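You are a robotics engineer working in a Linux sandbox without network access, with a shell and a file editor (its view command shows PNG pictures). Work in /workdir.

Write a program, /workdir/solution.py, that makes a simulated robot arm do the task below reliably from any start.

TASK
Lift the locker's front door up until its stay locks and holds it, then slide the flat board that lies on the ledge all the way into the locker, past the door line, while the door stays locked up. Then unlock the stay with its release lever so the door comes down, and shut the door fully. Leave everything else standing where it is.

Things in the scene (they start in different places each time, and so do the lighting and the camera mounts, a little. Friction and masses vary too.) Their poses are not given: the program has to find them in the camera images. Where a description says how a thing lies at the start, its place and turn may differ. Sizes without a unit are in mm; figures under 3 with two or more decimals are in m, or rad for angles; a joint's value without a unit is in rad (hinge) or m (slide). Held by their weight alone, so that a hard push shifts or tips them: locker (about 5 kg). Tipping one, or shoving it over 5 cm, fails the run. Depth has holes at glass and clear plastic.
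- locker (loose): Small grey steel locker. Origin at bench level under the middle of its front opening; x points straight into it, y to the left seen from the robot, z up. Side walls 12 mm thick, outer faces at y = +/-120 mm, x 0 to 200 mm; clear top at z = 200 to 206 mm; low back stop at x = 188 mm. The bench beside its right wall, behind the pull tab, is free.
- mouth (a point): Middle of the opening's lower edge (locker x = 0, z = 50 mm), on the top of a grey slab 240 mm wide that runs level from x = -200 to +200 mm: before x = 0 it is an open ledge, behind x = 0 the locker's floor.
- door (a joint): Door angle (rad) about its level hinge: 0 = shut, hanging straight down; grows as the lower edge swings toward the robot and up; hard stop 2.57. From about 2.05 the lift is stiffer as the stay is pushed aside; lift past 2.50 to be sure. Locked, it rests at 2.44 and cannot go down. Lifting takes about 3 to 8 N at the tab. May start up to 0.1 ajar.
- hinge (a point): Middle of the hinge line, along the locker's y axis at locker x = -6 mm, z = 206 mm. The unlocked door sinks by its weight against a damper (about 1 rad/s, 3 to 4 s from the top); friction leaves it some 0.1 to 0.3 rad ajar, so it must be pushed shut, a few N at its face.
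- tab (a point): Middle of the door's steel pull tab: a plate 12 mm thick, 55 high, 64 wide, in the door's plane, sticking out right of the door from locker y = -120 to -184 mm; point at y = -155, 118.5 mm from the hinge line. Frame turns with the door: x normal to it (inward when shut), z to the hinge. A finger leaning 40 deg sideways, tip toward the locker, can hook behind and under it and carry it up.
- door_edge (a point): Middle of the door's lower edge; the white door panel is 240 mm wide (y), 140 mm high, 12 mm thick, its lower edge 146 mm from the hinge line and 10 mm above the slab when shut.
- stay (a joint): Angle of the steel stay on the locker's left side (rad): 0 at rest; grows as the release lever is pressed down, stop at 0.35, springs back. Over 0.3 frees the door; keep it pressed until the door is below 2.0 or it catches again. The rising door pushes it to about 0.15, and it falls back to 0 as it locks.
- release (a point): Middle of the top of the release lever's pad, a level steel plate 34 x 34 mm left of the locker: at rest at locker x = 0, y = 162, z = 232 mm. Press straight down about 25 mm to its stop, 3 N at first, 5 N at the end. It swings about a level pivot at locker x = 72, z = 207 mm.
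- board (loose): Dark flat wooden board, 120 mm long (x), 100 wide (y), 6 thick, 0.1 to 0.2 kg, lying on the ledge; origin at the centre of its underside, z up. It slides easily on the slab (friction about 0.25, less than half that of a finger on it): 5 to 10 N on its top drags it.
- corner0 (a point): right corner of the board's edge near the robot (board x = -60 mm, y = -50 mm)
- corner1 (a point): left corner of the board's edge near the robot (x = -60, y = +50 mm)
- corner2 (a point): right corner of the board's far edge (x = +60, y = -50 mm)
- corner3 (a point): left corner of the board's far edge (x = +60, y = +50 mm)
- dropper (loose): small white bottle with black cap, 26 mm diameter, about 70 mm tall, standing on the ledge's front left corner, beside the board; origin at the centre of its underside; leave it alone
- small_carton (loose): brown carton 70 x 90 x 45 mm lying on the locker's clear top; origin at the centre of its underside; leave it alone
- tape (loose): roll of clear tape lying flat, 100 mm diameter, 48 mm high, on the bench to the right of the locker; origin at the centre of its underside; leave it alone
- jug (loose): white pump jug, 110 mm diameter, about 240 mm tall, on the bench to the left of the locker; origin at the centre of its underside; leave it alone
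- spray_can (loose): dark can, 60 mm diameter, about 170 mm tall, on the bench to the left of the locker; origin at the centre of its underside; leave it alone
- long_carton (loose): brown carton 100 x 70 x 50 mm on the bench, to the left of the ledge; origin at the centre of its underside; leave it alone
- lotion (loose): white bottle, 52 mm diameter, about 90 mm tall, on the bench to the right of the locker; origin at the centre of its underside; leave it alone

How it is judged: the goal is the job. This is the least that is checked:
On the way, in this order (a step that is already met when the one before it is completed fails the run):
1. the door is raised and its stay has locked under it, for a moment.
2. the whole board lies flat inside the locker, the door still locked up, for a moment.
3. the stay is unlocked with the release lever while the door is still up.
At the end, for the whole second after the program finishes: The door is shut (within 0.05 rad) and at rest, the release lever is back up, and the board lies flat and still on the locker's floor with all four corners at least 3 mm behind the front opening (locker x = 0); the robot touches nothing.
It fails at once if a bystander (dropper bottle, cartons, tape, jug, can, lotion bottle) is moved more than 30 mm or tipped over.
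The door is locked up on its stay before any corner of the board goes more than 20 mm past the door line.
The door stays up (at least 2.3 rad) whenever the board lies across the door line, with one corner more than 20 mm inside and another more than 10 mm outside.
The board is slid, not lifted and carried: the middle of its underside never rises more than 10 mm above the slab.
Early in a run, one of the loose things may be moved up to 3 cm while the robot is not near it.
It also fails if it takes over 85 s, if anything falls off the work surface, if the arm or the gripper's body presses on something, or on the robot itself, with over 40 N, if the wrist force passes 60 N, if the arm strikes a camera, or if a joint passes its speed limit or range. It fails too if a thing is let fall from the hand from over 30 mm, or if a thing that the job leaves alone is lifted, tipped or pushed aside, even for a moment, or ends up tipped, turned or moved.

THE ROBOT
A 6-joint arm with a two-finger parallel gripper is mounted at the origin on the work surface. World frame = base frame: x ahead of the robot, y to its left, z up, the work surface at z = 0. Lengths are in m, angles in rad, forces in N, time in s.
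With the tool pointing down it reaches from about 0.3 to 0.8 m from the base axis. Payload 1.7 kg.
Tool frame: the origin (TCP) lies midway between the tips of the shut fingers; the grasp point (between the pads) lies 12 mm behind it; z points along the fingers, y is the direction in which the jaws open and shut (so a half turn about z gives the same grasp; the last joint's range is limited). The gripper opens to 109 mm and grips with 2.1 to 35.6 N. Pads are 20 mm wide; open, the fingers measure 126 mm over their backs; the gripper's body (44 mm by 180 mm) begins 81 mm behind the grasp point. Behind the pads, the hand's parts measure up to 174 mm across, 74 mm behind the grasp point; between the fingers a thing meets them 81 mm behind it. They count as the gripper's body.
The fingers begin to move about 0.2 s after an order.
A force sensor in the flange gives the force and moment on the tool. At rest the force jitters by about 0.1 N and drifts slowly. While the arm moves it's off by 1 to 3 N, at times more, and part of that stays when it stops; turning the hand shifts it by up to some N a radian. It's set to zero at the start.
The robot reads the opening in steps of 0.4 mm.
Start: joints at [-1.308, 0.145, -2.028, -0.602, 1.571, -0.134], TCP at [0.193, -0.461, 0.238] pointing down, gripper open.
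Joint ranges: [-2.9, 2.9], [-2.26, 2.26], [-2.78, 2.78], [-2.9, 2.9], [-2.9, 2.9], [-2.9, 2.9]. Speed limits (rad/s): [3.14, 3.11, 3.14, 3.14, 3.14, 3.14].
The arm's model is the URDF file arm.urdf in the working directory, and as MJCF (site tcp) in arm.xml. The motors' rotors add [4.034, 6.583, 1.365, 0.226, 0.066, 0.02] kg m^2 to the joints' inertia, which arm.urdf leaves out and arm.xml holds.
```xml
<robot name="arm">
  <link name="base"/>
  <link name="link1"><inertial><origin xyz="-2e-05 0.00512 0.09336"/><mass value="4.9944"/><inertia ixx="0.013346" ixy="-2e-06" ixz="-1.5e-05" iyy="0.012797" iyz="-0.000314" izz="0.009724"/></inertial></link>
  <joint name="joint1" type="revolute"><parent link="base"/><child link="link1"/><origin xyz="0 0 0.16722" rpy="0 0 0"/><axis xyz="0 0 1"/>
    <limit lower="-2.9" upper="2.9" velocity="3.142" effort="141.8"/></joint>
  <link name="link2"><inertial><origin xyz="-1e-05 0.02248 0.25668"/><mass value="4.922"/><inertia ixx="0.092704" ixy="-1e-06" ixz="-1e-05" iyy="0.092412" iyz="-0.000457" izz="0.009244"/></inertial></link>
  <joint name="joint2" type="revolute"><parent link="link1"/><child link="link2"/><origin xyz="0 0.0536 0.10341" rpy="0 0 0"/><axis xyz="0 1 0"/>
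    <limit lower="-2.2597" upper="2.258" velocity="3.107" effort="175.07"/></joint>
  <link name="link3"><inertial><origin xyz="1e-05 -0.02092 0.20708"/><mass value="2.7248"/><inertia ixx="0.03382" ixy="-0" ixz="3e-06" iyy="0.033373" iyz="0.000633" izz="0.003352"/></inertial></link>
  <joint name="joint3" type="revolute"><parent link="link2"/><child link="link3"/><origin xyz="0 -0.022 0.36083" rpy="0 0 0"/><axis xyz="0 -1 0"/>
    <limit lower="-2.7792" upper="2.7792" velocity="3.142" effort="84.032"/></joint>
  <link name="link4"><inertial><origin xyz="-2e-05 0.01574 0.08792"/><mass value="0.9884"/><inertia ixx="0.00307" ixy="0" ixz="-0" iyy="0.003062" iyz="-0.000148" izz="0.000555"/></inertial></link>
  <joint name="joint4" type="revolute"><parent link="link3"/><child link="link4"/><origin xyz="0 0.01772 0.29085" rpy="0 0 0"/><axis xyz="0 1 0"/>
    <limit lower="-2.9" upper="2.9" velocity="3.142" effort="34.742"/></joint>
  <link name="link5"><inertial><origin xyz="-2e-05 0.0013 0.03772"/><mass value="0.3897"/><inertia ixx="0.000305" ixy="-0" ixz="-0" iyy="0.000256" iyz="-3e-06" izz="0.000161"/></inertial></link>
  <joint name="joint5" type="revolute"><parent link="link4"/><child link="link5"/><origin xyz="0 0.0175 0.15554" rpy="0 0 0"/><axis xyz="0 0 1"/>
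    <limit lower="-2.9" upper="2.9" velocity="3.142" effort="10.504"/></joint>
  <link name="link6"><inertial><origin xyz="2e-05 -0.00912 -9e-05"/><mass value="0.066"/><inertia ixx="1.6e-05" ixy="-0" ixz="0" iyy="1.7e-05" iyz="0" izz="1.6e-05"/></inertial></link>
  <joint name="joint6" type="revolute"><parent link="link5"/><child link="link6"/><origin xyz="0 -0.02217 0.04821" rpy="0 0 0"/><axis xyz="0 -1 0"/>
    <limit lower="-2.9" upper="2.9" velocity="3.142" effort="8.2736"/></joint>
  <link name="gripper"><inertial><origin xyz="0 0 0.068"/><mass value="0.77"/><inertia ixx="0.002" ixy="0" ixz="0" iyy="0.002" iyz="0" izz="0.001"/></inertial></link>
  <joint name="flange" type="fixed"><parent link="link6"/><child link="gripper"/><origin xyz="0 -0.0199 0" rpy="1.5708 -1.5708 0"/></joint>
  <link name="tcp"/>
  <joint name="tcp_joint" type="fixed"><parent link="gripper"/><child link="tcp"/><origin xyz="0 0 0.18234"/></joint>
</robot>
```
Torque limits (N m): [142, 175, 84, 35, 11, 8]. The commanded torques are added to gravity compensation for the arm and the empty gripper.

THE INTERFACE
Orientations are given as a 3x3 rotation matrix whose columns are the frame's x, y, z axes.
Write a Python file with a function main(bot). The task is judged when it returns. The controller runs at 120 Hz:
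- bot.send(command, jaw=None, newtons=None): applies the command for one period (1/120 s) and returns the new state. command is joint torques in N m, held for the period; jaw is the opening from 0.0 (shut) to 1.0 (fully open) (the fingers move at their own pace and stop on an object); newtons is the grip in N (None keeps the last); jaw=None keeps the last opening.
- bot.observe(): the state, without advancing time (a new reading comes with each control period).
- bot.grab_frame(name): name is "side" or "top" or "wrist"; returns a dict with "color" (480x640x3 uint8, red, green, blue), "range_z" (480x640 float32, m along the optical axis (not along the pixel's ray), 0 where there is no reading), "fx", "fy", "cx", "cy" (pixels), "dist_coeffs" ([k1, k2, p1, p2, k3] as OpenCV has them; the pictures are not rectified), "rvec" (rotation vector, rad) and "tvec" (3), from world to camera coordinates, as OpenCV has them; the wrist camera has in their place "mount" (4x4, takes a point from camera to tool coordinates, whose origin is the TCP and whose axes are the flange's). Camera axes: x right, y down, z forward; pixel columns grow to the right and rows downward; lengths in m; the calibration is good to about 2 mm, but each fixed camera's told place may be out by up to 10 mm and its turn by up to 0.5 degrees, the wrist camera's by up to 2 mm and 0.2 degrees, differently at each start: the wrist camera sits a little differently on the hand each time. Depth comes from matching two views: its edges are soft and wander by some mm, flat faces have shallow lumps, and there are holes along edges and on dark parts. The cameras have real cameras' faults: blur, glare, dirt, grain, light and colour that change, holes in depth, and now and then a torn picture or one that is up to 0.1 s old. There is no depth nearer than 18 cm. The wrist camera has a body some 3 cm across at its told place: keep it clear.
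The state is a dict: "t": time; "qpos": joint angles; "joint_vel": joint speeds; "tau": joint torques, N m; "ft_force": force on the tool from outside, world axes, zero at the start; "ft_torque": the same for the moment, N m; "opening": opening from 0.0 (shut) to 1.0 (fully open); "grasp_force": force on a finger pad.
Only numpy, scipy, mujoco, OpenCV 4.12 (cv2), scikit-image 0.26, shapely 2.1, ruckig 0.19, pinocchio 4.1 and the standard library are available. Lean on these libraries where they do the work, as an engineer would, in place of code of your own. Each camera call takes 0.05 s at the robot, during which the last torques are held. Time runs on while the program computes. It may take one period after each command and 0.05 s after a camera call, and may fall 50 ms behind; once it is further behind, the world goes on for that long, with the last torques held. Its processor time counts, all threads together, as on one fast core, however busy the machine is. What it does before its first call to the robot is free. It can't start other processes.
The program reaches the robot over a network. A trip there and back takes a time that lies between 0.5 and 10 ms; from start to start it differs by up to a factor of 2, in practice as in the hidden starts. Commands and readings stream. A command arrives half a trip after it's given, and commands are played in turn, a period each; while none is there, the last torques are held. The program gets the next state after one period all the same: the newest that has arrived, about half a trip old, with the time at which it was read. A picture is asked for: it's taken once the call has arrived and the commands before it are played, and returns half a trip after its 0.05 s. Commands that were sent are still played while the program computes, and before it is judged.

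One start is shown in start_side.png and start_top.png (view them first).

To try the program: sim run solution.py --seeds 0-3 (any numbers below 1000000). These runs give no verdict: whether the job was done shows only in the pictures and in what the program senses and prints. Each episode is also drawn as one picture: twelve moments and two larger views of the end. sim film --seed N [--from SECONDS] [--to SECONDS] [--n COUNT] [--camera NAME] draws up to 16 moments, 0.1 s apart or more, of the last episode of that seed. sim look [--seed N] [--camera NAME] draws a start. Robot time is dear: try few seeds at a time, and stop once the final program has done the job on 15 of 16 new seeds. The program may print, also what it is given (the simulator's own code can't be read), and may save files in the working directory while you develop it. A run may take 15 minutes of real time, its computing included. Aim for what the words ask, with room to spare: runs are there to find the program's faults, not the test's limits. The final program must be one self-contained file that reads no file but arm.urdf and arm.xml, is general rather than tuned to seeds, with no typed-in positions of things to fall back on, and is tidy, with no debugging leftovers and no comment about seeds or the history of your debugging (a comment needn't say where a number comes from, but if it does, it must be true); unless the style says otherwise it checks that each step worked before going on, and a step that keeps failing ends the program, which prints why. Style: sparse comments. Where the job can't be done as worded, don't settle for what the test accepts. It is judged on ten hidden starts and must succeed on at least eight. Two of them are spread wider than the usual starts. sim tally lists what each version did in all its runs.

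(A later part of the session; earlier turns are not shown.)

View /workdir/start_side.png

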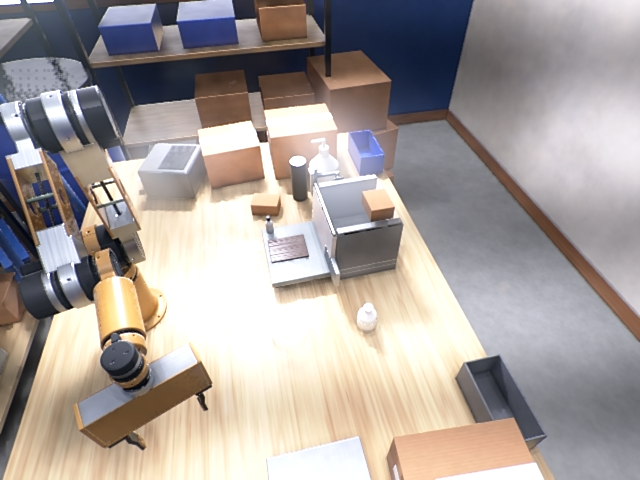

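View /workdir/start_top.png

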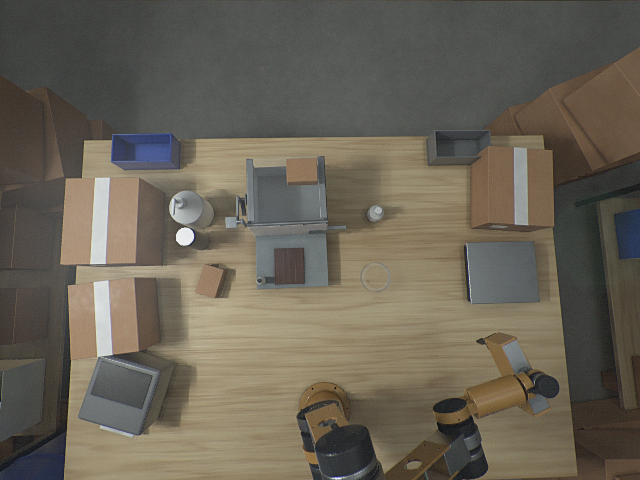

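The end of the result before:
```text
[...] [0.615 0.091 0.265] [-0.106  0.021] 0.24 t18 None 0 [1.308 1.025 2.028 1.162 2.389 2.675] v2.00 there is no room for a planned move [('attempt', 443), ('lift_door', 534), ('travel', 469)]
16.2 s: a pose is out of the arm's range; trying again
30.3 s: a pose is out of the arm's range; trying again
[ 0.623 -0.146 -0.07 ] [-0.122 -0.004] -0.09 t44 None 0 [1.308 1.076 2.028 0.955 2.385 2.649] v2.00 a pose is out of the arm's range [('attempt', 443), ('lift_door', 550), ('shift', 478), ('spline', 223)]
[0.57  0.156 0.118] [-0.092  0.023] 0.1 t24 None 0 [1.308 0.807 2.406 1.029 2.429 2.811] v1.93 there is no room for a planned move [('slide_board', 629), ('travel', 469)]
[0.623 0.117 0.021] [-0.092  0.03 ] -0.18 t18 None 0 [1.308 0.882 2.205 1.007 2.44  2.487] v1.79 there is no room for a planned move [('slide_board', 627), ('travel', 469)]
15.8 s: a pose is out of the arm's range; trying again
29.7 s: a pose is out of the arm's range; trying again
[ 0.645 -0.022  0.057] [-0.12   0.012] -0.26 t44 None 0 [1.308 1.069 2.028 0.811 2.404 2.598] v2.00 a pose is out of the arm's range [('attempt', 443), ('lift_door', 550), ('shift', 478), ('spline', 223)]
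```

```bash
cd /workdir; cat > /tmp/e.py <<'E'
import sys;sys.path.insert(0,'/workdir/dev');from ed import edit
edit('rot_y(-self.hook_pitch * low)','rot_y(-self.hook_pitch)',
('        for self.hook_pitch in','        raise Failure("the tab is out'),'''        for self.hook_pitch in (0.2, 0.3, 0.4, 0.5, 0.6):
            ends = [self.locker.joints(*self.hook_pose(angle, 0.07)) for angle in (-0.34, 1.2, 2.4)]
            if within_range(np.array(ends), 0.1):
                return
''','hook_pose(start, 0.08)','hook_pose(start, 0.07)','(0.06, 0.03, 0)]','(0.05, 0.025, 0)]','-0.085 * self.hook','-0.07 * self.hook')
s=open('/workdir/dev/dry.py').read()
s=s.replace("    J.drag=drag\n","""    J.drag=drag
    C=J.clearance;tv=J.travel;AN='l3 j4 l4 l5 body cam fing'.split();SN='slab wr wl roof door tab bench drop'.split();worst=[]
    def travel(knots,fingers=True):
        c=A.spline(knots);P=c(np.linspace(0,c.x[-1],40));w=(1,)
        for i,q in enumerate(P):
            C.data.qpos[:]=q;S.mujoco.mj_kinematics(C.model,C.data)
            w=min(w,min((round(S.mujoco.mj_geomDistance(C.model,C.data,a,b,.05,None),3),an,sn,i,sys._getframe(2).f_code.co_name) for a,an in zip(C.arm[:6+fingers],AN) for b,sn in zip(C.scene,SN)))
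        if not S.within_range(P):w=(-1,P.min(0),P.max(0))
        worst.append(w[:4]+(sys._getframe(1).f_code.co_name,len(worst)));tv(knots,fingers)
    J.travel=travel
""").replace("abs(L).max(0),'v%.2f'%(abs(np.diff(L,axis=0)).max()*120),r,","J.hook_pitch,r,[w for w in worst if w[0]<.012],").replace("[(f.name,f.lineno) for","[f.name for").replace(",sys._getframe(2).f_code.co_name)",")")
open('/workdir/dev/dry.py','w').write(s)
E
python /tmp/e.py; python dev/dry.py 0 30 | grep -v trying
```

```text
[ 0.631 -0.083 -0.294] [-0.124  0.018] 0.5 t18 None 0 0.2 there is no room for a planned move ['slide_board', 'travel', 'travel'] [(-0.012, 'body', 'tab', 35, 'slide_board', 4)]
[0.62  0.157 0.202] [-0.125  0.021] -0.56 t24 None 0 0.2 there is no room for a planned move ['slide_board', 'travel', 'travel'] [(0.0, 'body', 'door', 13, 'slide_board', 5)]
[ 0.659  0.015 -0.128] [-0.108 -0.033] -0.45 t18 None 0 0.2 there is no room for a planned move ['slide_board', 'travel', 'travel'] [(-0.011, 'body', 'tab', 36, 'slide_board', 4)]
[ 0.629 -0.042  0.318] [-0.086  0.01 ] 0.18 t5 None 0 0.6 the tab is out of reach ['attempt', 'lift_door', 'choose_hook_pitch'] []
[0.571 0.08  0.016] [-0.113 -0.003] 0.47 t17 None 0 0.2 there is no room for a planned move ['slide_board', 'travel', 'travel'] [(-0.021, 'body', 'tab', 34, 'slide_board', 4)]
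[ 0.624 -0.064  0.06 ] [-0.111 -0.01 ] 0.47 t5 None 0 0.6 the tab is out of reach ['attempt', 'lift_door', 'choose_hook_pitch'] []
[0.565 0.12  0.184] [-0.115  0.022] -0.53 t5 None 0 0.6 the tab is out of reach ['attempt', 'lift_door', 'choose_hook_pitch'] []
[ 0.609  0.107 -0.172] [-0.123 -0.009] -0.36 t18 None 0 0.2 there is no room for a planned move ['slide_board', 'travel', 'travel'] [(-0.006, 'body', 'tab', 33, 'slide_board', 4)]
[ 0.591  0.062 -0.192] [-0.087 -0.011] -0.47 t18 None 0 0.2 there is no room for a planned move ['slide_board', 'travel', 'travel'] [(-0.009, 'body', 'tab', 34, 'slide_board', 4)]
[ 0.608  0.164 -0.   ] [-0.108  0.005] 0.59 t18 None 0 0.2 there is no room for a planned move ['slide_board', 'travel', 'travel'] [(-0.006, 'body', 'tab', 35, 'slide_board', 4)]
[ 0.646 -0.001  0.019] [-0.094 -0.008] 0.28 t5 None 0 0.6 the tab is out of reach ['attempt', 'lift_door', 'choose_hook_pitch'] []
[0.569 0.082 0.274] [-0.086 -0.034] 0.44 t5 None 0 0.6 the tab is out of reach ['attempt', 'lift_door', 'choose_hook_pitch'] []
[0.573 0.17  0.25 ] [-0.092 -0.004] -0.32 t5 None 0 0.6 the tab is out of reach ['attempt', 'lift_door', 'choose_hook_pitch'] []
[ 0.587  0.014 -0.037] [-0.088 -0.032] 0.28 t5 None 0 0.6 the tab is out of reach ['attempt', 'lift_door', 'choose_hook_pitch'] []
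[ 0.641 -0.174  0.165] [-0.104  0.025] -0.52 t5 None 0 0.6 the tab is out of reach ['attempt', 'lift_door', 'choose_hook_pitch'] []
[ 0.596 -0.025  0.298] [-0.103 -0.018] -0.31 t5 None 0 0.6 the tab is out of reach ['attempt', 'lift_door', 'choose_hook_pitch'] []
[ 0.57  -0.076  0.055] [-0.103  0.018] 0.07 t5 None 0 0.6 the tab is out of reach ['attempt', 'lift_door', 'choose_hook_pitch'] []
[0.653 0.046 0.294] [-0.11   0.001] 0.11 t5 None 0 0.6 the tab is out of reach ['attempt', 'lift_door', 'choose_hook_pitch'] []
[ 0.604  0.148 -0.292] [-0.092 -0.008] 0.4 t18 None 0 0.2 there is no room for a planned move ['slide_board', 'travel', 'travel'] [(-0.002, 'body', 'tab', 31, 'slide_board', 4)]
[ 0.564  0.055 -0.145] [-0.097  0.026] -0.45 t17 None 0 0.2 there is no room for a planned move ['slide_board', 'travel', 'travel'] [(-0.017, 'body', 'tab', 34, 'slide_board', 4)]
[ 0.601 -0.025 -0.007] [-0.086  0.015] -0.23 t5 None 0 0.6 the tab is out of reach ['attempt', 'lift_door', 'choose_hook_pitch'] []
[ 0.661  0.004 -0.1  ] [-0.085 -0.014] -0.38 t16 None 0 0.2 there is no room for a planned move ['attempt', 'lift_door', 'travel', 'travel'] [(0.0, 'fing', 'tab', 1, 'lift_door', 3)]
[0.635 0.165 0.272] [-0.095  0.021] -0.3 t31 (1, 0, 47, 0.3) 14 0.2 there is no room for a planned move ['slide_board', 'travel', 'travel'] [(0.0, 'body', 'tab', 38, 'slide_board', 4), (0.0, 'body', 'door', 2, 'slide_board', 6)]
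[ 0.641 -0.12  -0.067] [-0.089  0.001] 0.09 t5 None 0 0.6 the tab is out of reach ['attempt', 'lift_door', 'choose_hook_pitch'] []
[ 0.618 -0.148  0.308] [-0.102 -0.035] 0.33 t0 None 0 0.0 no viewpoint is within reach ['find_locker', 'viewpoint'] []
[ 0.593 -0.112  0.11 ] [-0.117  0.003] 0.12 t5 None 0 0.6 the tab is out of reach ['attempt', 'lift_door', 'choose_hook_pitch'] []
[ 0.615  0.088 -0.207] [-0.109 -0.031] 0.27 t18 None 0 0.2 there is no room for a planned move ['slide_board', 'travel', 'travel'] [(0.0, 'fing', 'tab', 22, 'lift_door', 2), (-0.005, 'body', 'tab', 33, 'slide_board', 4)]
[ 0.66  -0.01   0.264] [-0.094  0.024] -0.45 t5 None 0 0.6 the tab is out of reach ['attempt', 'lift_door', 'choose_hook_pitch'] []
[ 0.659  0.048 -0.002] [-0.118  0.009] -0.22 t18 None 0 0.2 there is no room for a planned move ['slide_board', 'travel', 'travel'] [(-0.015, 'body', 'tab', 35, 'slide_board', 4)]
[ 0.616  0.104 -0.261] [-0.102 -0.022] 0.37 t18 None 0 0.2 there is no room for a planned move ['slide_board', 'travel', 'travel'] [(-0.004, 'body', 'tab', 32, 'slide_board', 4)]
```

```bash
cd /workdir; python -c "import coal;print(coal.__version__)"; cat > dev/v.py <<'E'
import sys;sys.path.insert(0,'.')
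import numpy as np,solution as S,mujoco
np.set_printoptions(precision=2,suppress=True,linewidth=170)
def hp(a,L,P,back=0,up=0):
    R=S.rot_y(-P)@S.attitude(L,90);return S.HINGE+[-.1185*np.sin(a),-.184,up-.1185*np.cos(a)]+(.032-back)*R[:,2],R
for pose in((.62,0,0),(.64,-.12,.2),(.66,-.17,.3),(.64,.12,-.2),(.57,.17,-.3)):
  l=S.Locker(pose[0],pose[1],0,pose[2],0);print(pose)
  for L in(40,48):
    for P in(0,.3,.5,.7):
        Q=np.array([l.joints(*hp(a,L,P,b,u)) for a,b,u in((-.34,.01,.06),(-.34,0,0),(1.2,0,0),(2.45,0,0))]);print(' ',L,P,'q3',Q[:,2],'q4',Q[:,3],'q5',Q[:,4],'q6',Q[:,5])
C=S.Clearance();C.place(S.Locker(.6,0,0,.1,2.44),2.44);rng=np.random.default_rng(0)
for tol,it in((1e-6,35),(1e-5,35),(1e-4,50),(1e-8,100)):
  C.model.opt.ccd_tolerance=tol;C.model.opt.ccd_iterations=it;n=k=0
  for i in range(3000):
    C.data.qpos[:]=np.array([0,1,-2,-2,1.57,2.7])+rng.normal(0,.2,6);mujoco.mj_kinematics(C.model,C.data)
    for a in C.arm:
      for b in C.scene:
        if mujoco.mj_geomDistance(C.model,C.data,a,b,.04,None)==0:n+=1;k+=mujoco.mj_geomDistance(C.model,C.data,b,a,.04,None)==0
  print(tol,n,k)
E
python dev/v.py
```

```text
(0.62, 0, 0)
  40 0 q3 [-1.15 -1.23 -1.73 -1.36] q4 [-0.02 -0.19 -0.2   0.24] q5 [2.15 2.16 2.1  2.12] q6 [-2.24 -2.23 -2.36 -2.33]
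  40 0.3 q3 [-1.46 -1.49 -1.95 -1.65] q4 [-0.46 -0.63 -0.54 -0.11] q5 [2.3  2.3  2.26 2.27] q6 [-2.34 -2.32 -2.51 -2.46]
  40 0.5 q3 [-1.61 -1.61 -2.08 -1.81] q4 [-0.75 -0.91 -0.77 -0.34] q5 [2.4  2.4  2.38 2.39] q6 [-2.39 -2.38 -2.6  -2.54]
  40 0.7 q3 [-1.72 -1.68 -2.18 -1.95] q4 [-1.04 -1.2  -1.   -0.58] q5 [2.51 2.51 2.51 2.51] q6 [-2.43 -2.41 -2.7  -2.62]
  48 0 q3 [-1.02 -1.11 -1.62 -1.25] q4 [0.18 0.01 0.   0.42] q5 [2.25 2.25 2.18 2.2 ] q6 [-2.33 -2.32 -2.46 -2.42]
  48 0.3 q3 [-1.34 -1.38 -1.83 -1.51] q4 [-0.2  -0.38 -0.27  0.14] q5 [2.38 2.39 2.33 2.34] q6 [-2.46 -2.45 -2.64 -2.59]
  48 0.5 q3 [-1.49 -1.51 -1.94 -1.66] q4 [-0.45 -0.62 -0.43 -0.03] q5 [2.48 2.49 2.43 2.45] q6 [-2.55 -2.53 -2.76 -2.7 ]
  48 0.7 q3 [-1.61 -1.61 -2.03 -1.78] q4 [-0.68 -0.85 -0.57 -0.19] q5 [2.59 2.6  2.55 2.57] q6 [-2.63 -2.61 -2.9  -2.82]
(0.64, -0.12, 0.2)
  40 0 q3 [-0.   -0.   -0.92 -0.  ] q4 [0.75 0.65 0.35 1.04] q5 [2.04 2.04 1.96 1.98] q6 [-2.5  -2.5  -2.63 -2.6 ]
  40 0.3 q3 [-0.45 -0.6  -1.17 -0.74] q4 [0.35 0.16 0.1  0.53] q5 [2.21 2.21 2.14 2.16] q6 [-2.66 -2.65 -2.82 -2.78]
  40 0.5 q3 [-0.76 -0.83 -1.29 -0.94] q4 [ 0.09 -0.07 -0.01  0.37] q5 [2.34 2.34 2.28 2.3 ] q6 [-2.77 -2.76 -2.96 -2.91]
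  40 0.7 q3 [-0.94 -0.98 -1.38 -1.08] q4 [-0.1  -0.25 -0.08  0.26] q5 [2.48 2.48 2.41 2.43] q6 [-2.88 -2.86 -3.11 -3.05]
  48 0 q3 [-0.   -0.   -0.65 -0.  ] q4 [0.89 0.79 0.63 1.16] q5 [2.11 2.11 2.01 2.04] q6 [-2.58 -2.57 -2.7  -2.67]
  48 0.3 q3 [-0.   -0.   -0.93 -0.27] q4 [0.78 0.67 0.41 0.95] q5 [2.26 2.27 2.18 2.2 ] q6 [-2.77 -2.77 -2.92 -2.88]
  48 0.5 q3 [-0.23 -0.45 -1.04 -0.57] q4 [0.6  0.37 0.33 0.76] q5 [2.38 2.38 2.29 2.32] q6 [-2.91 -2.9  -3.08 -3.04]
  48 0.7 q3 [-0.54 -0.65 -1.11 -0.72] q4 [0.39 0.22 0.3  0.69] q5 [2.5  2.51 2.41 2.44] q6 [-3.07 -3.05  3.02  3.07]
(0.66, -0.17, 0.3)
  40 0 q3 [-0. -0. -0. -0.] q4 [0.78 0.69 0.87 1.03] q5 [1.98 1.98 1.9  1.92] q6 [-2.6  -2.59 -2.72 -2.69]
  40 0.3 q3 [-0.   -0.   -0.54 -0.  ] q4 [0.67 0.57 0.5  0.96] q5 [2.17 2.17 2.09 2.11] q6 [-2.78 -2.77 -2.93 -2.89]
  40 0.5 q3 [-0.   -0.   -0.71 -0.  ] q4 [0.61 0.5  0.38 0.93] q5 [2.3  2.3  2.23 2.25] q6 [-2.9  -2.89 -3.07 -3.03]
  40 0.7 q3 [-0.   -0.   -0.81 -0.17] q4 [0.57 0.46 0.33 0.84] q5 [2.44 2.44 2.36 2.39] q6 [-3.04 -3.02  3.05  3.1 ]
  48 0 q3 [-0. -0. -0. -0.] q4 [0.92 0.83 1.   1.16] q5 [2.04 2.04 1.95 1.97] q6 [-2.67 -2.66 -2.78 -2.75]
  48 0.3 q3 [-0. -0. -0. -0.] q4 [0.84 0.75 0.96 1.11] q5 [2.2  2.21 2.11 2.14] q6 [-2.88 -2.87 -3.01 -2.98]
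  48 0.5 q3 [-0. -0. -0. -0.] q4 [0.81 0.71 0.95 1.11] q5 [2.32 2.33 2.23 2.25] q6 [-3.03 -3.02  3.1   3.14]
  48 0.7 q3 [-0.   -0.   -0.19 -0.  ] q4 [0.81 0.71 0.88 1.13] q5 [2.44 2.45 2.34 2.37] q6 [3.08 3.09 2.91 2.95]
(0.64, 0.12, -0.2)
  40 0 q3 [-1.66 -1.69 -2.21 -1.89] q4 [-0.6  -0.79 -0.82 -0.3 ] q5 [2.25 2.25 2.24 2.24] q6 [-1.85 -1.83 -1.91 -1.89]
  40 0.3 q3 [-1.88 -1.86 -2.42 -2.15] q4 [-1.16 -1.33 -1.43 -0.83] q5 [2.32 2.31 2.32 2.32] q6 [-1.87 -1.86 -1.95 -1.93]
  40 0.5 q3 [-1.95 -1.89 -2.49 -2.3 ] q4 [-1.53 -1.68 -1.89 -1.24] q5 [2.36 2.36 2.38 2.37] q6 [-1.87 -1.86 -1.97 -1.94]
  40 0.7 q3 [-1.95 -1.84 -2.49 -2.39] q4 [-1.89 -1.99 -2.33 -1.7 ] q5 [2.41 2.41 2.45 2.43] q6 [-1.86 -1.84 -1.97 -1.93]
  48 0 q3 [-1.63 -1.67 -2.18 -1.86] q4 [-0.51 -0.69 -0.69 -0.19] q5 [2.38 2.38 2.36 2.37] q6 [-1.93 -1.91 -2.01 -1.98]
  48 0.3 q3 [-1.85 -1.83 -2.38 -2.12] q4 [-1.03 -1.21 -1.24 -0.68] q5 [2.45 2.45 2.45 2.45] q6 [-1.97 -1.95 -2.07 -2.04]
  48 0.5 q3 [-1.93 -1.87 -2.47 -2.26] q4 [-1.39 -1.55 -1.67 -1.06] q5 [2.5  2.5  2.51 2.51] q6 [-1.98 -1.95 -2.1  -2.06]
  48 0.7 q3 [-1.93 -1.83 -2.49 -2.36] q4 [-1.75 -1.86 -2.1  -1.49] q5 [2.56 2.55 2.58 2.57] q6 [-1.97 -1.94 -2.11 -2.06]
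(0.57, 0.17, -0.3)
  40 0 q3 [-2.12 -2.13 -2.62 -2.27] q4 [-1.   -1.23 -1.26 -0.52] q5 [2.27 2.27 2.26 2.26] q6 [-1.69 -1.68 -1.72 -1.71]
  40 0.3 q3 [-2.28 -2.23 -2.81 -2.53] q4 [-1.63 -1.84 -2.2  -1.13] q5 [2.3  2.29 2.3  2.3 ] q6 [-1.7  -1.69 -1.74 -1.72]
  40 0.5 q3 [-2.32 -2.22 -2.82 -2.67] q4 [-2.04 -2.2  -2.84 -1.67] q5 [2.32 2.31 2.33 2.32] q6 [-1.7  -1.68 -1.74 -1.73]
  40 0.7 q3 [-2.27 -2.13 -2.73 -2.75] q4 [-2.4  -2.49 -3.21 -2.29] q5 [2.34 2.33 2.36 2.35] q6 [-1.7  -1.68 -1.74 -1.72]
  48 0 q3 [-2.12 -2.13 -2.62 -2.28] q4 [-0.95 -1.19 -1.18 -0.46] q5 [2.4  2.4  2.39 2.4 ] q6 [-1.77 -1.75 -1.82 -1.8 ]
  48 0.3 q3 [-2.27 -2.22 -2.8  -2.52] q4 [-1.55 -1.77 -2.07 -1.04] q5 [2.44 2.44 2.44 2.44] q6 [-1.79 -1.76 -1.85 -1.82]
  48 0.5 q3 [-2.3  -2.2  -2.83 -2.66] q4 [-1.96 -2.12 -2.7  -1.56] q5 [2.47 2.46 2.49 2.48] q6 [-1.79 -1.76 -1.86 -1.83]
  48 0.7 q3 [-2.26 -2.11 -2.74 -2.74] q4 [-2.32 -2.42 -3.09 -2.17] q5 [2.5  2.49 2.53 2.52] q6 [-1.78 -1.75 -1.86 -1.82]
1e-06 566 566
1e-05 576 576
0.0001 595 595
1e-08 727 727
Traceback (most recent call last):
  File "<string>", line 1, in <module>
    import coal;print(coal.__version__)
    ^^^^^^^^^^^
ImportError: libstdc++.so.6: cannot open shared object file: No such file or directory
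```

```bash
cd /workdir; cat > dev/v.py <<'E'
import sys,time;sys.path.insert(0,'.')
import numpy as np,solution as S,mujoco,collections
C=S.Clearance();C.place(S.Locker(.6,0,0,.1,2.44),2.44);rng=np.random.default_rng(0);m,d=C.model,C.data
def D(q):
    d.qpos[:]=q;mujoco.mj_kinematics(m,d);return np.array([[mujoco.mj_geomDistance(m,d,a,b,.04,None) for b in C.scene] for a in C.arm])
Q=np.array([0,1,-2,-2,1.57,2.7])+rng.normal(0,.2,(2000,6))
t=time.time();A=np.array([D(q) for q in Q]);print(time.time()-t);print((A==0).sum(0))
B=np.array([D(q+1e-3) for q in Q]);print((A==0).sum(),((A==0)&(B==0)).sum(),((abs(A-B)>.003)&(A>0)&(B>0)).sum())
m.opt.disableflags|=mujoco.mjtDisableBit.mjDSBL_NATIVECCD
t=time.time();E=np.array([D(q) for q in Q]);print(time.time()-t);print((E==0).sum(),((abs(A-E)>.003)&(A>0)&(A<.025)).sum(0),((A>0)&(A<.025)).sum())
E
python dev/v.py
```

```text
0.11050868034362793
[[ 0  0  0  0  1  0  1  0]
 [ 0  0  0  0  0  0  0  0]
 [ 0  0  0  0  0  0  0  0]
 [ 0  0  0  0  0  0  0  0]
 [18 15 45 47 39 10 22  0]
 [23  0  1  5 22  2  7  0]
 [26  9 26 22 20  1 29  0]]
391 40 0
0.14669227600097656
0 [[  5   0   0   0   2   0   0   0]
 [ 40   0   0   0  16   0   0   0]
 [ 41   0   1   4  94   8   1   0]
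 [ 18   2  12  28 166   6   0   0]
 [  3   7   9  11   6   5   0   0]
 [  2   0   2   3   8   4   0   0]
 [  6   4  10  10  21   0   0   0]] 3697
```

```bash
cd /workdir; cat > /tmp/e.py <<'E'
import sys;sys.path.insert(0,'/workdir/dev');from ed import edit
edit('''            gap = min(gap, *(mujoco.mj_geomDistance(self.model, self.data, a, b, 0.04, None) for a, b in pairs))
''','''            gap = min(gap, *(self.distance(a, b) for a, b in pairs))
''',
'''    def least(self''','''    def distance(self, a, b):
        gap = mujoco.mj_geomDistance(self.model, self.data, a, b, 0.04, None)
        if gap == 0:
            # MuJoCo's convex solver can give exactly 0 for boxes that are apart; its box collider does not.
            self.model.opt.disableflags = mujoco.mjtDisableBit.mjDSBL_NATIVECCD
            gap = mujoco.mj_geomDistance(self.model, self.data, a, b, 0.04, None)
            self.model.opt.disableflags = 0
        return gap

    def least(self''',
('        low = (1 + np.cos(2','        crossing ='),'        R = self.hook_attitude\n',
'def hook_pose(self, angle, back=0.0):','def hook_pose(self, angle, above=0.0):',
'at an angle about the hinge, drawn back along themselves.','at an angle about the hinge.',
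'(HOOK_DEPTH - back) * R[:, 2], R','HOOK_DEPTH * R[:, 2] + above * UP, R',
('    def choose_hook_pitch','        raise Failure("the tab is out'),'''    def choose_hook_attitude(self):
        """Lean sideways and pitch forward as the arm's reach allows."""
        for lean, pitch in product((45, 40, 35, 30), (0.2, 0.3, 0.1, 0.4, 0.0, 0.5)):
            self.hook_attitude = rot_y(-pitch) @ attitude(lean, 90)
            poses = [self.hook_pose(-0.34, 0.06)] + [self.hook_pose(a) for a in np.linspace(0, 2.45, 6)]
            if within_range(np.array([self.locker.joints(*pose) for pose in poses]), 0.03):
                return
''','self.choose_hook_pitch()','self.choose_hook_attitude()',
'self.locker = self.board = None\n        self.hook_pitch = 0.0','self.locker = self.board = self.hook_attitude = None',
('        self.travel([self.locker.joints(*self.hook_pose(start, 0.07))])','        self.travel([self.viewpoint(FAR_EYE)])\n        if self.door_seen'),'''        self.travel([self.locker.joints(*self.hook_pose(start, 0.06))])
        self.arm.tare()
        if self.shift(-0.06 * UP, 0.08, until=lambda: np.linalg.norm(self.force()) > 7):
            self.shift(0.04 * UP, 0.1)
            raise Failure("the fingers did not get behind the tab")
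        try:
            self.trace([self.hook_pose(a) for a in np.linspace(start, 2.1, 22)[1:]], 0.09)
            self.trace([self.hook_pose(a) for a in np.linspace(2.1, DOOR_STOP - HOOK_LAG + 0.1, 5)[1:]], 0.02,
                       until=lambda: self.hook_push() > 11)
        finally:
            top = self.hook_angle()
            self.trace([self.hook_pose(max(top - a, start)) for a in (0.15, 0.3, 0.45)], 0.1, limit=40)
            self.shift([0, -0.04, 0], 0.15, limit=40)
        self.clearance.place(self.locker, DOOR_LOCKED)
''',
'-0.18, -0.12, BOARD_TOP]), style, 0.07)\n        self.travel([np.r_[self.arm.q[:5], beside[5]], beside])','-0.19, -0.11, BOARD_TOP]), style, 0.04)\n        wide = self.locker.joints([-0.23, -0.22, 0.15], attitude(5, 90))\n        wide[5] = beside[5]\n        self.travel([wide, beside])',
'range(55, 100, 8)','(55, 63, 47, 71, 39, 79, 87)','within_range(q, 0.2)','within_range(q, 0.15)',
)
s=open('/workdir/dev/dry.py').read()
s=s.replace("S.mujoco.mj_geomDistance(C.model,C.data,a,b,.05,None)","C.distance(a,b)").replace("J.hook_pitch","J.hook_attitude[:,2] if J.hook_attitude is not None else None").replace("def travel(knots,fingers=True):\n","def travel(knots,fingers=True):\n        if not S.within_range(np.array(knots)):print('knots',np.array(knots))\n")
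open('/workdir/dev/dry.py','w').write(s)
E
python /tmp/e.py; python dev/dry.py 0 30 | grep -v trying
```

```text
[ 0.631 -0.083 -0.294] [-0.124  0.018] 0.5 t5 None 0 [ 0.14   0.707 -0.693] there is no room for a planned move ['attempt', 'lift_door', 'travel', 'travel'] [(-0.11, 'fing', 'wr', 39, 'lift_door', 2), (-0.11, 'fing', 'wr', 39, 'lift_door', 4), (-0.11, 'fing', 'wr', 39, 'lift_door', 6)]
[0.62  0.157 0.202] [-0.125  0.021] -0.56 t32 (1, 0, 47, 0) 12 [ 0.14   0.707 -0.693] there is no room for a planned move ['reach_lever', 'travel', 'travel'] [(0.01, 'fing', 'tab', 34, 'lift_door', 2), (-0.005, 'body', 'door', 12, 'reach_lever', 7)]
[ 0.659  0.015 -0.128] [-0.108 -0.033] -0.45 t29 (-1, 6, 47, 0.3) 12 [ 0.14   0.707 -0.693] there is no room for a planned move ['reach_lever', 'travel', 'travel'] [(0.01, 'fing', 'tab', 33, 'lift_door', 2), (-0.005, 'body', 'door', 5, 'reach_lever', 7)]
[ 0.629 -0.042  0.318] [-0.086  0.01 ] 0.18 t56 (1, 6, 41, 0.3) 14 [ 0.152  0.643 -0.751] ok [(0.009, 'fing', 'tab', 34, 'lift_door', 2)]
[0.571 0.08  0.016] [-0.113 -0.003] 0.47 t28 (-1, 0, 47, 0.3) 13 [ 0.14   0.707 -0.693] there is no room for a planned move ['reach_lever', 'travel', 'travel'] [(0.011, 'fing', 'tab', 34, 'lift_door', 2), (0.007, 'body', 'door', 33, 'slide_board', 4), (0.011, 'body', 'door', 0, 'slide_board', 6), (-0.01, 'body', 'door', 5, 'reach_lever', 7)]
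[ 0.624 -0.064  0.06 ] [-0.111 -0.01 ] 0.47 t55 (1, -6, 41, 0.3) 16 [ 0.14   0.707 -0.693] ok [(0.011, 'fing', 'tab', 34, 'lift_door', 2), (0.01, 'l5', 'door', 4, 'reach_lever', 7)]
[0.565 0.12  0.184] [-0.115  0.022] -0.53 t32 (1, 0, 47, 0.3) 12 [ 0.14   0.707 -0.693] there is no room for a planned move ['reach_lever', 'travel', 'travel'] [(0.011, 'fing', 'tab', 34, 'lift_door', 2), (-0.008, 'body', 'door', 14, 'reach_lever', 7)]
[ 0.609  0.107 -0.172] [-0.123 -0.009] -0.36 t50 (-1, -6, 41, 0.3) 13 [ 0.14   0.707 -0.693] ok [(0.008, 'fing', 'tab', 33, 'lift_door', 2)]
[ 0.591  0.062 -0.192] [-0.087 -0.011] -0.47 t49 (-1, 0, 41, 0.3) 14 [ 0.14   0.707 -0.693] ok [(0.009, 'fing', 'tab', 34, 'lift_door', 2), (0.011, 'body', 'door', 0, 'slide_board', 6), (0.01, 'body', 'door', 4, 'reach_lever', 7)]
[ 0.608  0.164 -0.   ] [-0.108  0.005] 0.59 t49 (-1, 0, 41, 0.3) 11 [ 0.14   0.707 -0.693] ok [(0.009, 'fing', 'tab', 33, 'lift_door', 2), (0.008, 'body', 'door', 0, 'slide_board', 6), (0.007, 'body', 'door', 4, 'reach_lever', 7)]
[ 0.646 -0.001  0.019] [-0.094 -0.008] 0.28 t31 (1, 0, 44, 0.3) 15 [ 0.14   0.707 -0.693] there is no room for a planned move ['reach_lever', 'travel', 'travel'] [(0.011, 'fing', 'tab', 33, 'lift_door', 2), (-0.002, 'body', 'door', 12, 'reach_lever', 7)]
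[0.569 0.082 0.274] [-0.086 -0.034] 0.44 t54 (1, -6, 41, 0.3) 16 [ 0.14   0.707 -0.693] ok [(0.011, 'fing', 'tab', 34, 'lift_door', 2), (0.008, 'body', 'door', 13, 'reach_lever', 7)]
[0.573 0.17  0.25 ] [-0.092 -0.004] -0.32 t31 (1, 0, 47, 0.3) 15 [ 0.14   0.707 -0.693] there is no room for a planned move ['reach_lever', 'travel', 'travel'] [(0.011, 'fing', 'tab', 34, 'lift_door', 2), (-0.008, 'body', 'door', 13, 'reach_lever', 7)]
[ 0.587  0.014 -0.037] [-0.088 -0.032] 0.28 t30 (1, 0, 47, 0) 13 [ 0.14   0.707 -0.693] there is no room for a planned move ['reach_lever', 'travel', 'travel'] [(0.011, 'fing', 'tab', 34, 'lift_door', 2), (-0.006, 'body', 'door', 13, 'reach_lever', 7)]
[ 0.641 -0.174  0.165] [-0.104  0.025] -0.52 t57 (1, 6, 50, 0.3) 12 [ 0.172  0.5   -0.849] ok [(0.007, 'fing', 'tab', 34, 'lift_door', 2)]
[ 0.596 -0.025  0.298] [-0.103 -0.018] -0.31 t56 (1, 6, 41, 0.3) 14 [ 0.071  0.707 -0.704] ok [(0.011, 'fing', 'tab', 35, 'lift_door', 2)]
[ 0.57  -0.076  0.055] [-0.103  0.018] 0.07 t55 (1, 0, 44, 0.3) 15 [ 0.14   0.707 -0.693] ok [(0.011, 'fing', 'tab', 34, 'lift_door', 2), (0.008, 'body', 'door', 5, 'reach_lever', 7)]
[0.653 0.046 0.294] [-0.11   0.001] 0.11 t56 (1, 0, 41, 0.3) 16 [ 0.14   0.707 -0.693] ok [(0.011, 'fing', 'tab', 34, 'lift_door', 2)]
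knots [[-0.263 -0.09  -2.744 -1.086  1.658 -2.803]
 [ 0.048  0.351 -2.441 -1.134  1.602 -2.803]]
[ 0.604  0.148 -0.292] [-0.092 -0.008] 0.4 t17 None 0 [ 0.14   0.707 -0.693] there is no room for a planned move ['slide_board', 'travel', 'travel'] [(-1, array([-0.828, -0.3  , -2.744, -1.134,  1.602, -2.803]), array([ 0.048,  0.351, -2.441, -0.253,  2.376, -2.079]), 'slide_board', 4)]
[ 0.564  0.055 -0.145] [-0.097  0.026] -0.45 t28 (-1, 6, 44, 0.3) 10 [ 0.14   0.707 -0.693] there is no room for a planned move ['reach_lever', 'travel', 'travel'] [(0.011, 'fing', 'tab', 34, 'lift_door', 2), (0.01, 'body', 'door', 0, 'slide_board', 6), (-0.001, 'body', 'door', 5, 'reach_lever', 7)]
[ 0.601 -0.025 -0.007] [-0.086  0.015] -0.23 t31 (1, 0, 44, 0.3) 17 [ 0.14   0.707 -0.693] there is no room for a planned move ['reach_lever', 'travel', 'travel'] [(0.011, 'fing', 'tab', 34, 'lift_door', 2), (-0.002, 'body', 'door', 13, 'reach_lever', 7)]
[ 0.661  0.004 -0.1  ] [-0.085 -0.014] -0.38 t27 (-1, 0, 47, 0.3) 13 [ 0.14   0.707 -0.693] there is no room for a planned move ['reach_lever', 'travel', 'travel'] [(0.01, 'fing', 'tab', 33, 'lift_door', 2), (0.011, 'body', 'door', 10, 'slide_board', 5), (0.011, 'body', 'door', 0, 'slide_board', 6), (-0.007, 'body', 'door', 5, 'reach_lever', 7)]
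[0.635 0.165 0.272] [-0.095  0.021] -0.3 t31 (1, 0, 44, 0.3) 15 [ 0.14   0.707 -0.693] there is no room for a planned move ['reach_lever', 'travel', 'travel'] [(0.011, 'fing', 'tab', 33, 'lift_door', 2), (-0.003, 'body', 'door', 12, 'reach_lever', 7)]
[ 0.641 -0.12  -0.067] [-0.089  0.001] 0.09 t55 (1, -6, 44, 0.3) 17 [ 0.14   0.707 -0.693] ok [(0.011, 'fing', 'tab', 34, 'lift_door', 2), (0.007, 'body', 'door', 12, 'reach_lever', 7)]
[ 0.618 -0.148  0.308] [-0.102 -0.035] 0.33 t5 None 0 [ 0.415  0.5   -0.76 ] the tab is out of reach ['attempt', 'lift_door', 'choose_hook_attitude'] []
[ 0.593 -0.112  0.11 ] [-0.117  0.003] 0.12 t56 (1, 6, 41, 0.3) 14 [ 0.14   0.707 -0.693] ok [(0.011, 'fing', 'tab', 34, 'lift_door', 2)]
[ 0.615  0.088 -0.207] [-0.109 -0.031] 0.27 t6 None 0 [ 0.14   0.707 -0.693] there is no room for a planned move ['attempt', 'lift_door', 'travel', 'travel'] [(-0.11, 'fing', 'wr', 39, 'lift_door', 2), (-0.11, 'fing', 'wr', 39, 'lift_door', 4), (-0.11, 'fing', 'wr', 39, 'lift_door', 6)]
[ 0.66  -0.01   0.264] [-0.094  0.024] -0.45 t57 (1, 6, 41, 0.3) 14 [ 0.14   0.707 -0.693] ok []
[ 0.659  0.048 -0.002] [-0.118  0.009] -0.22 t31 (1, 0, 47, 0) 13 [ 0.14   0.707 -0.693] there is no room for a planned move ['reach_lever', 'travel', 'travel'] [(0.01, 'fing', 'tab', 34, 'lift_door', 2), (-0.008, 'body', 'door', 12, 'reach_lever', 7)]
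[ 0.616  0.104 -0.261] [-0.102 -0.022] 0.37 t6 None 0 [ 0.14   0.707 -0.693] there is no room for a planned move ['attempt', 'lift_door', 'travel', 'travel'] [(-0.11, 'fing', 'wr', 39, 'lift_door', 2), (-0.11, 'fing', 'wr', 39, 'lift_door', 4), (-0.11, 'fing', 'wr', 39, 'lift_door', 6)]
```

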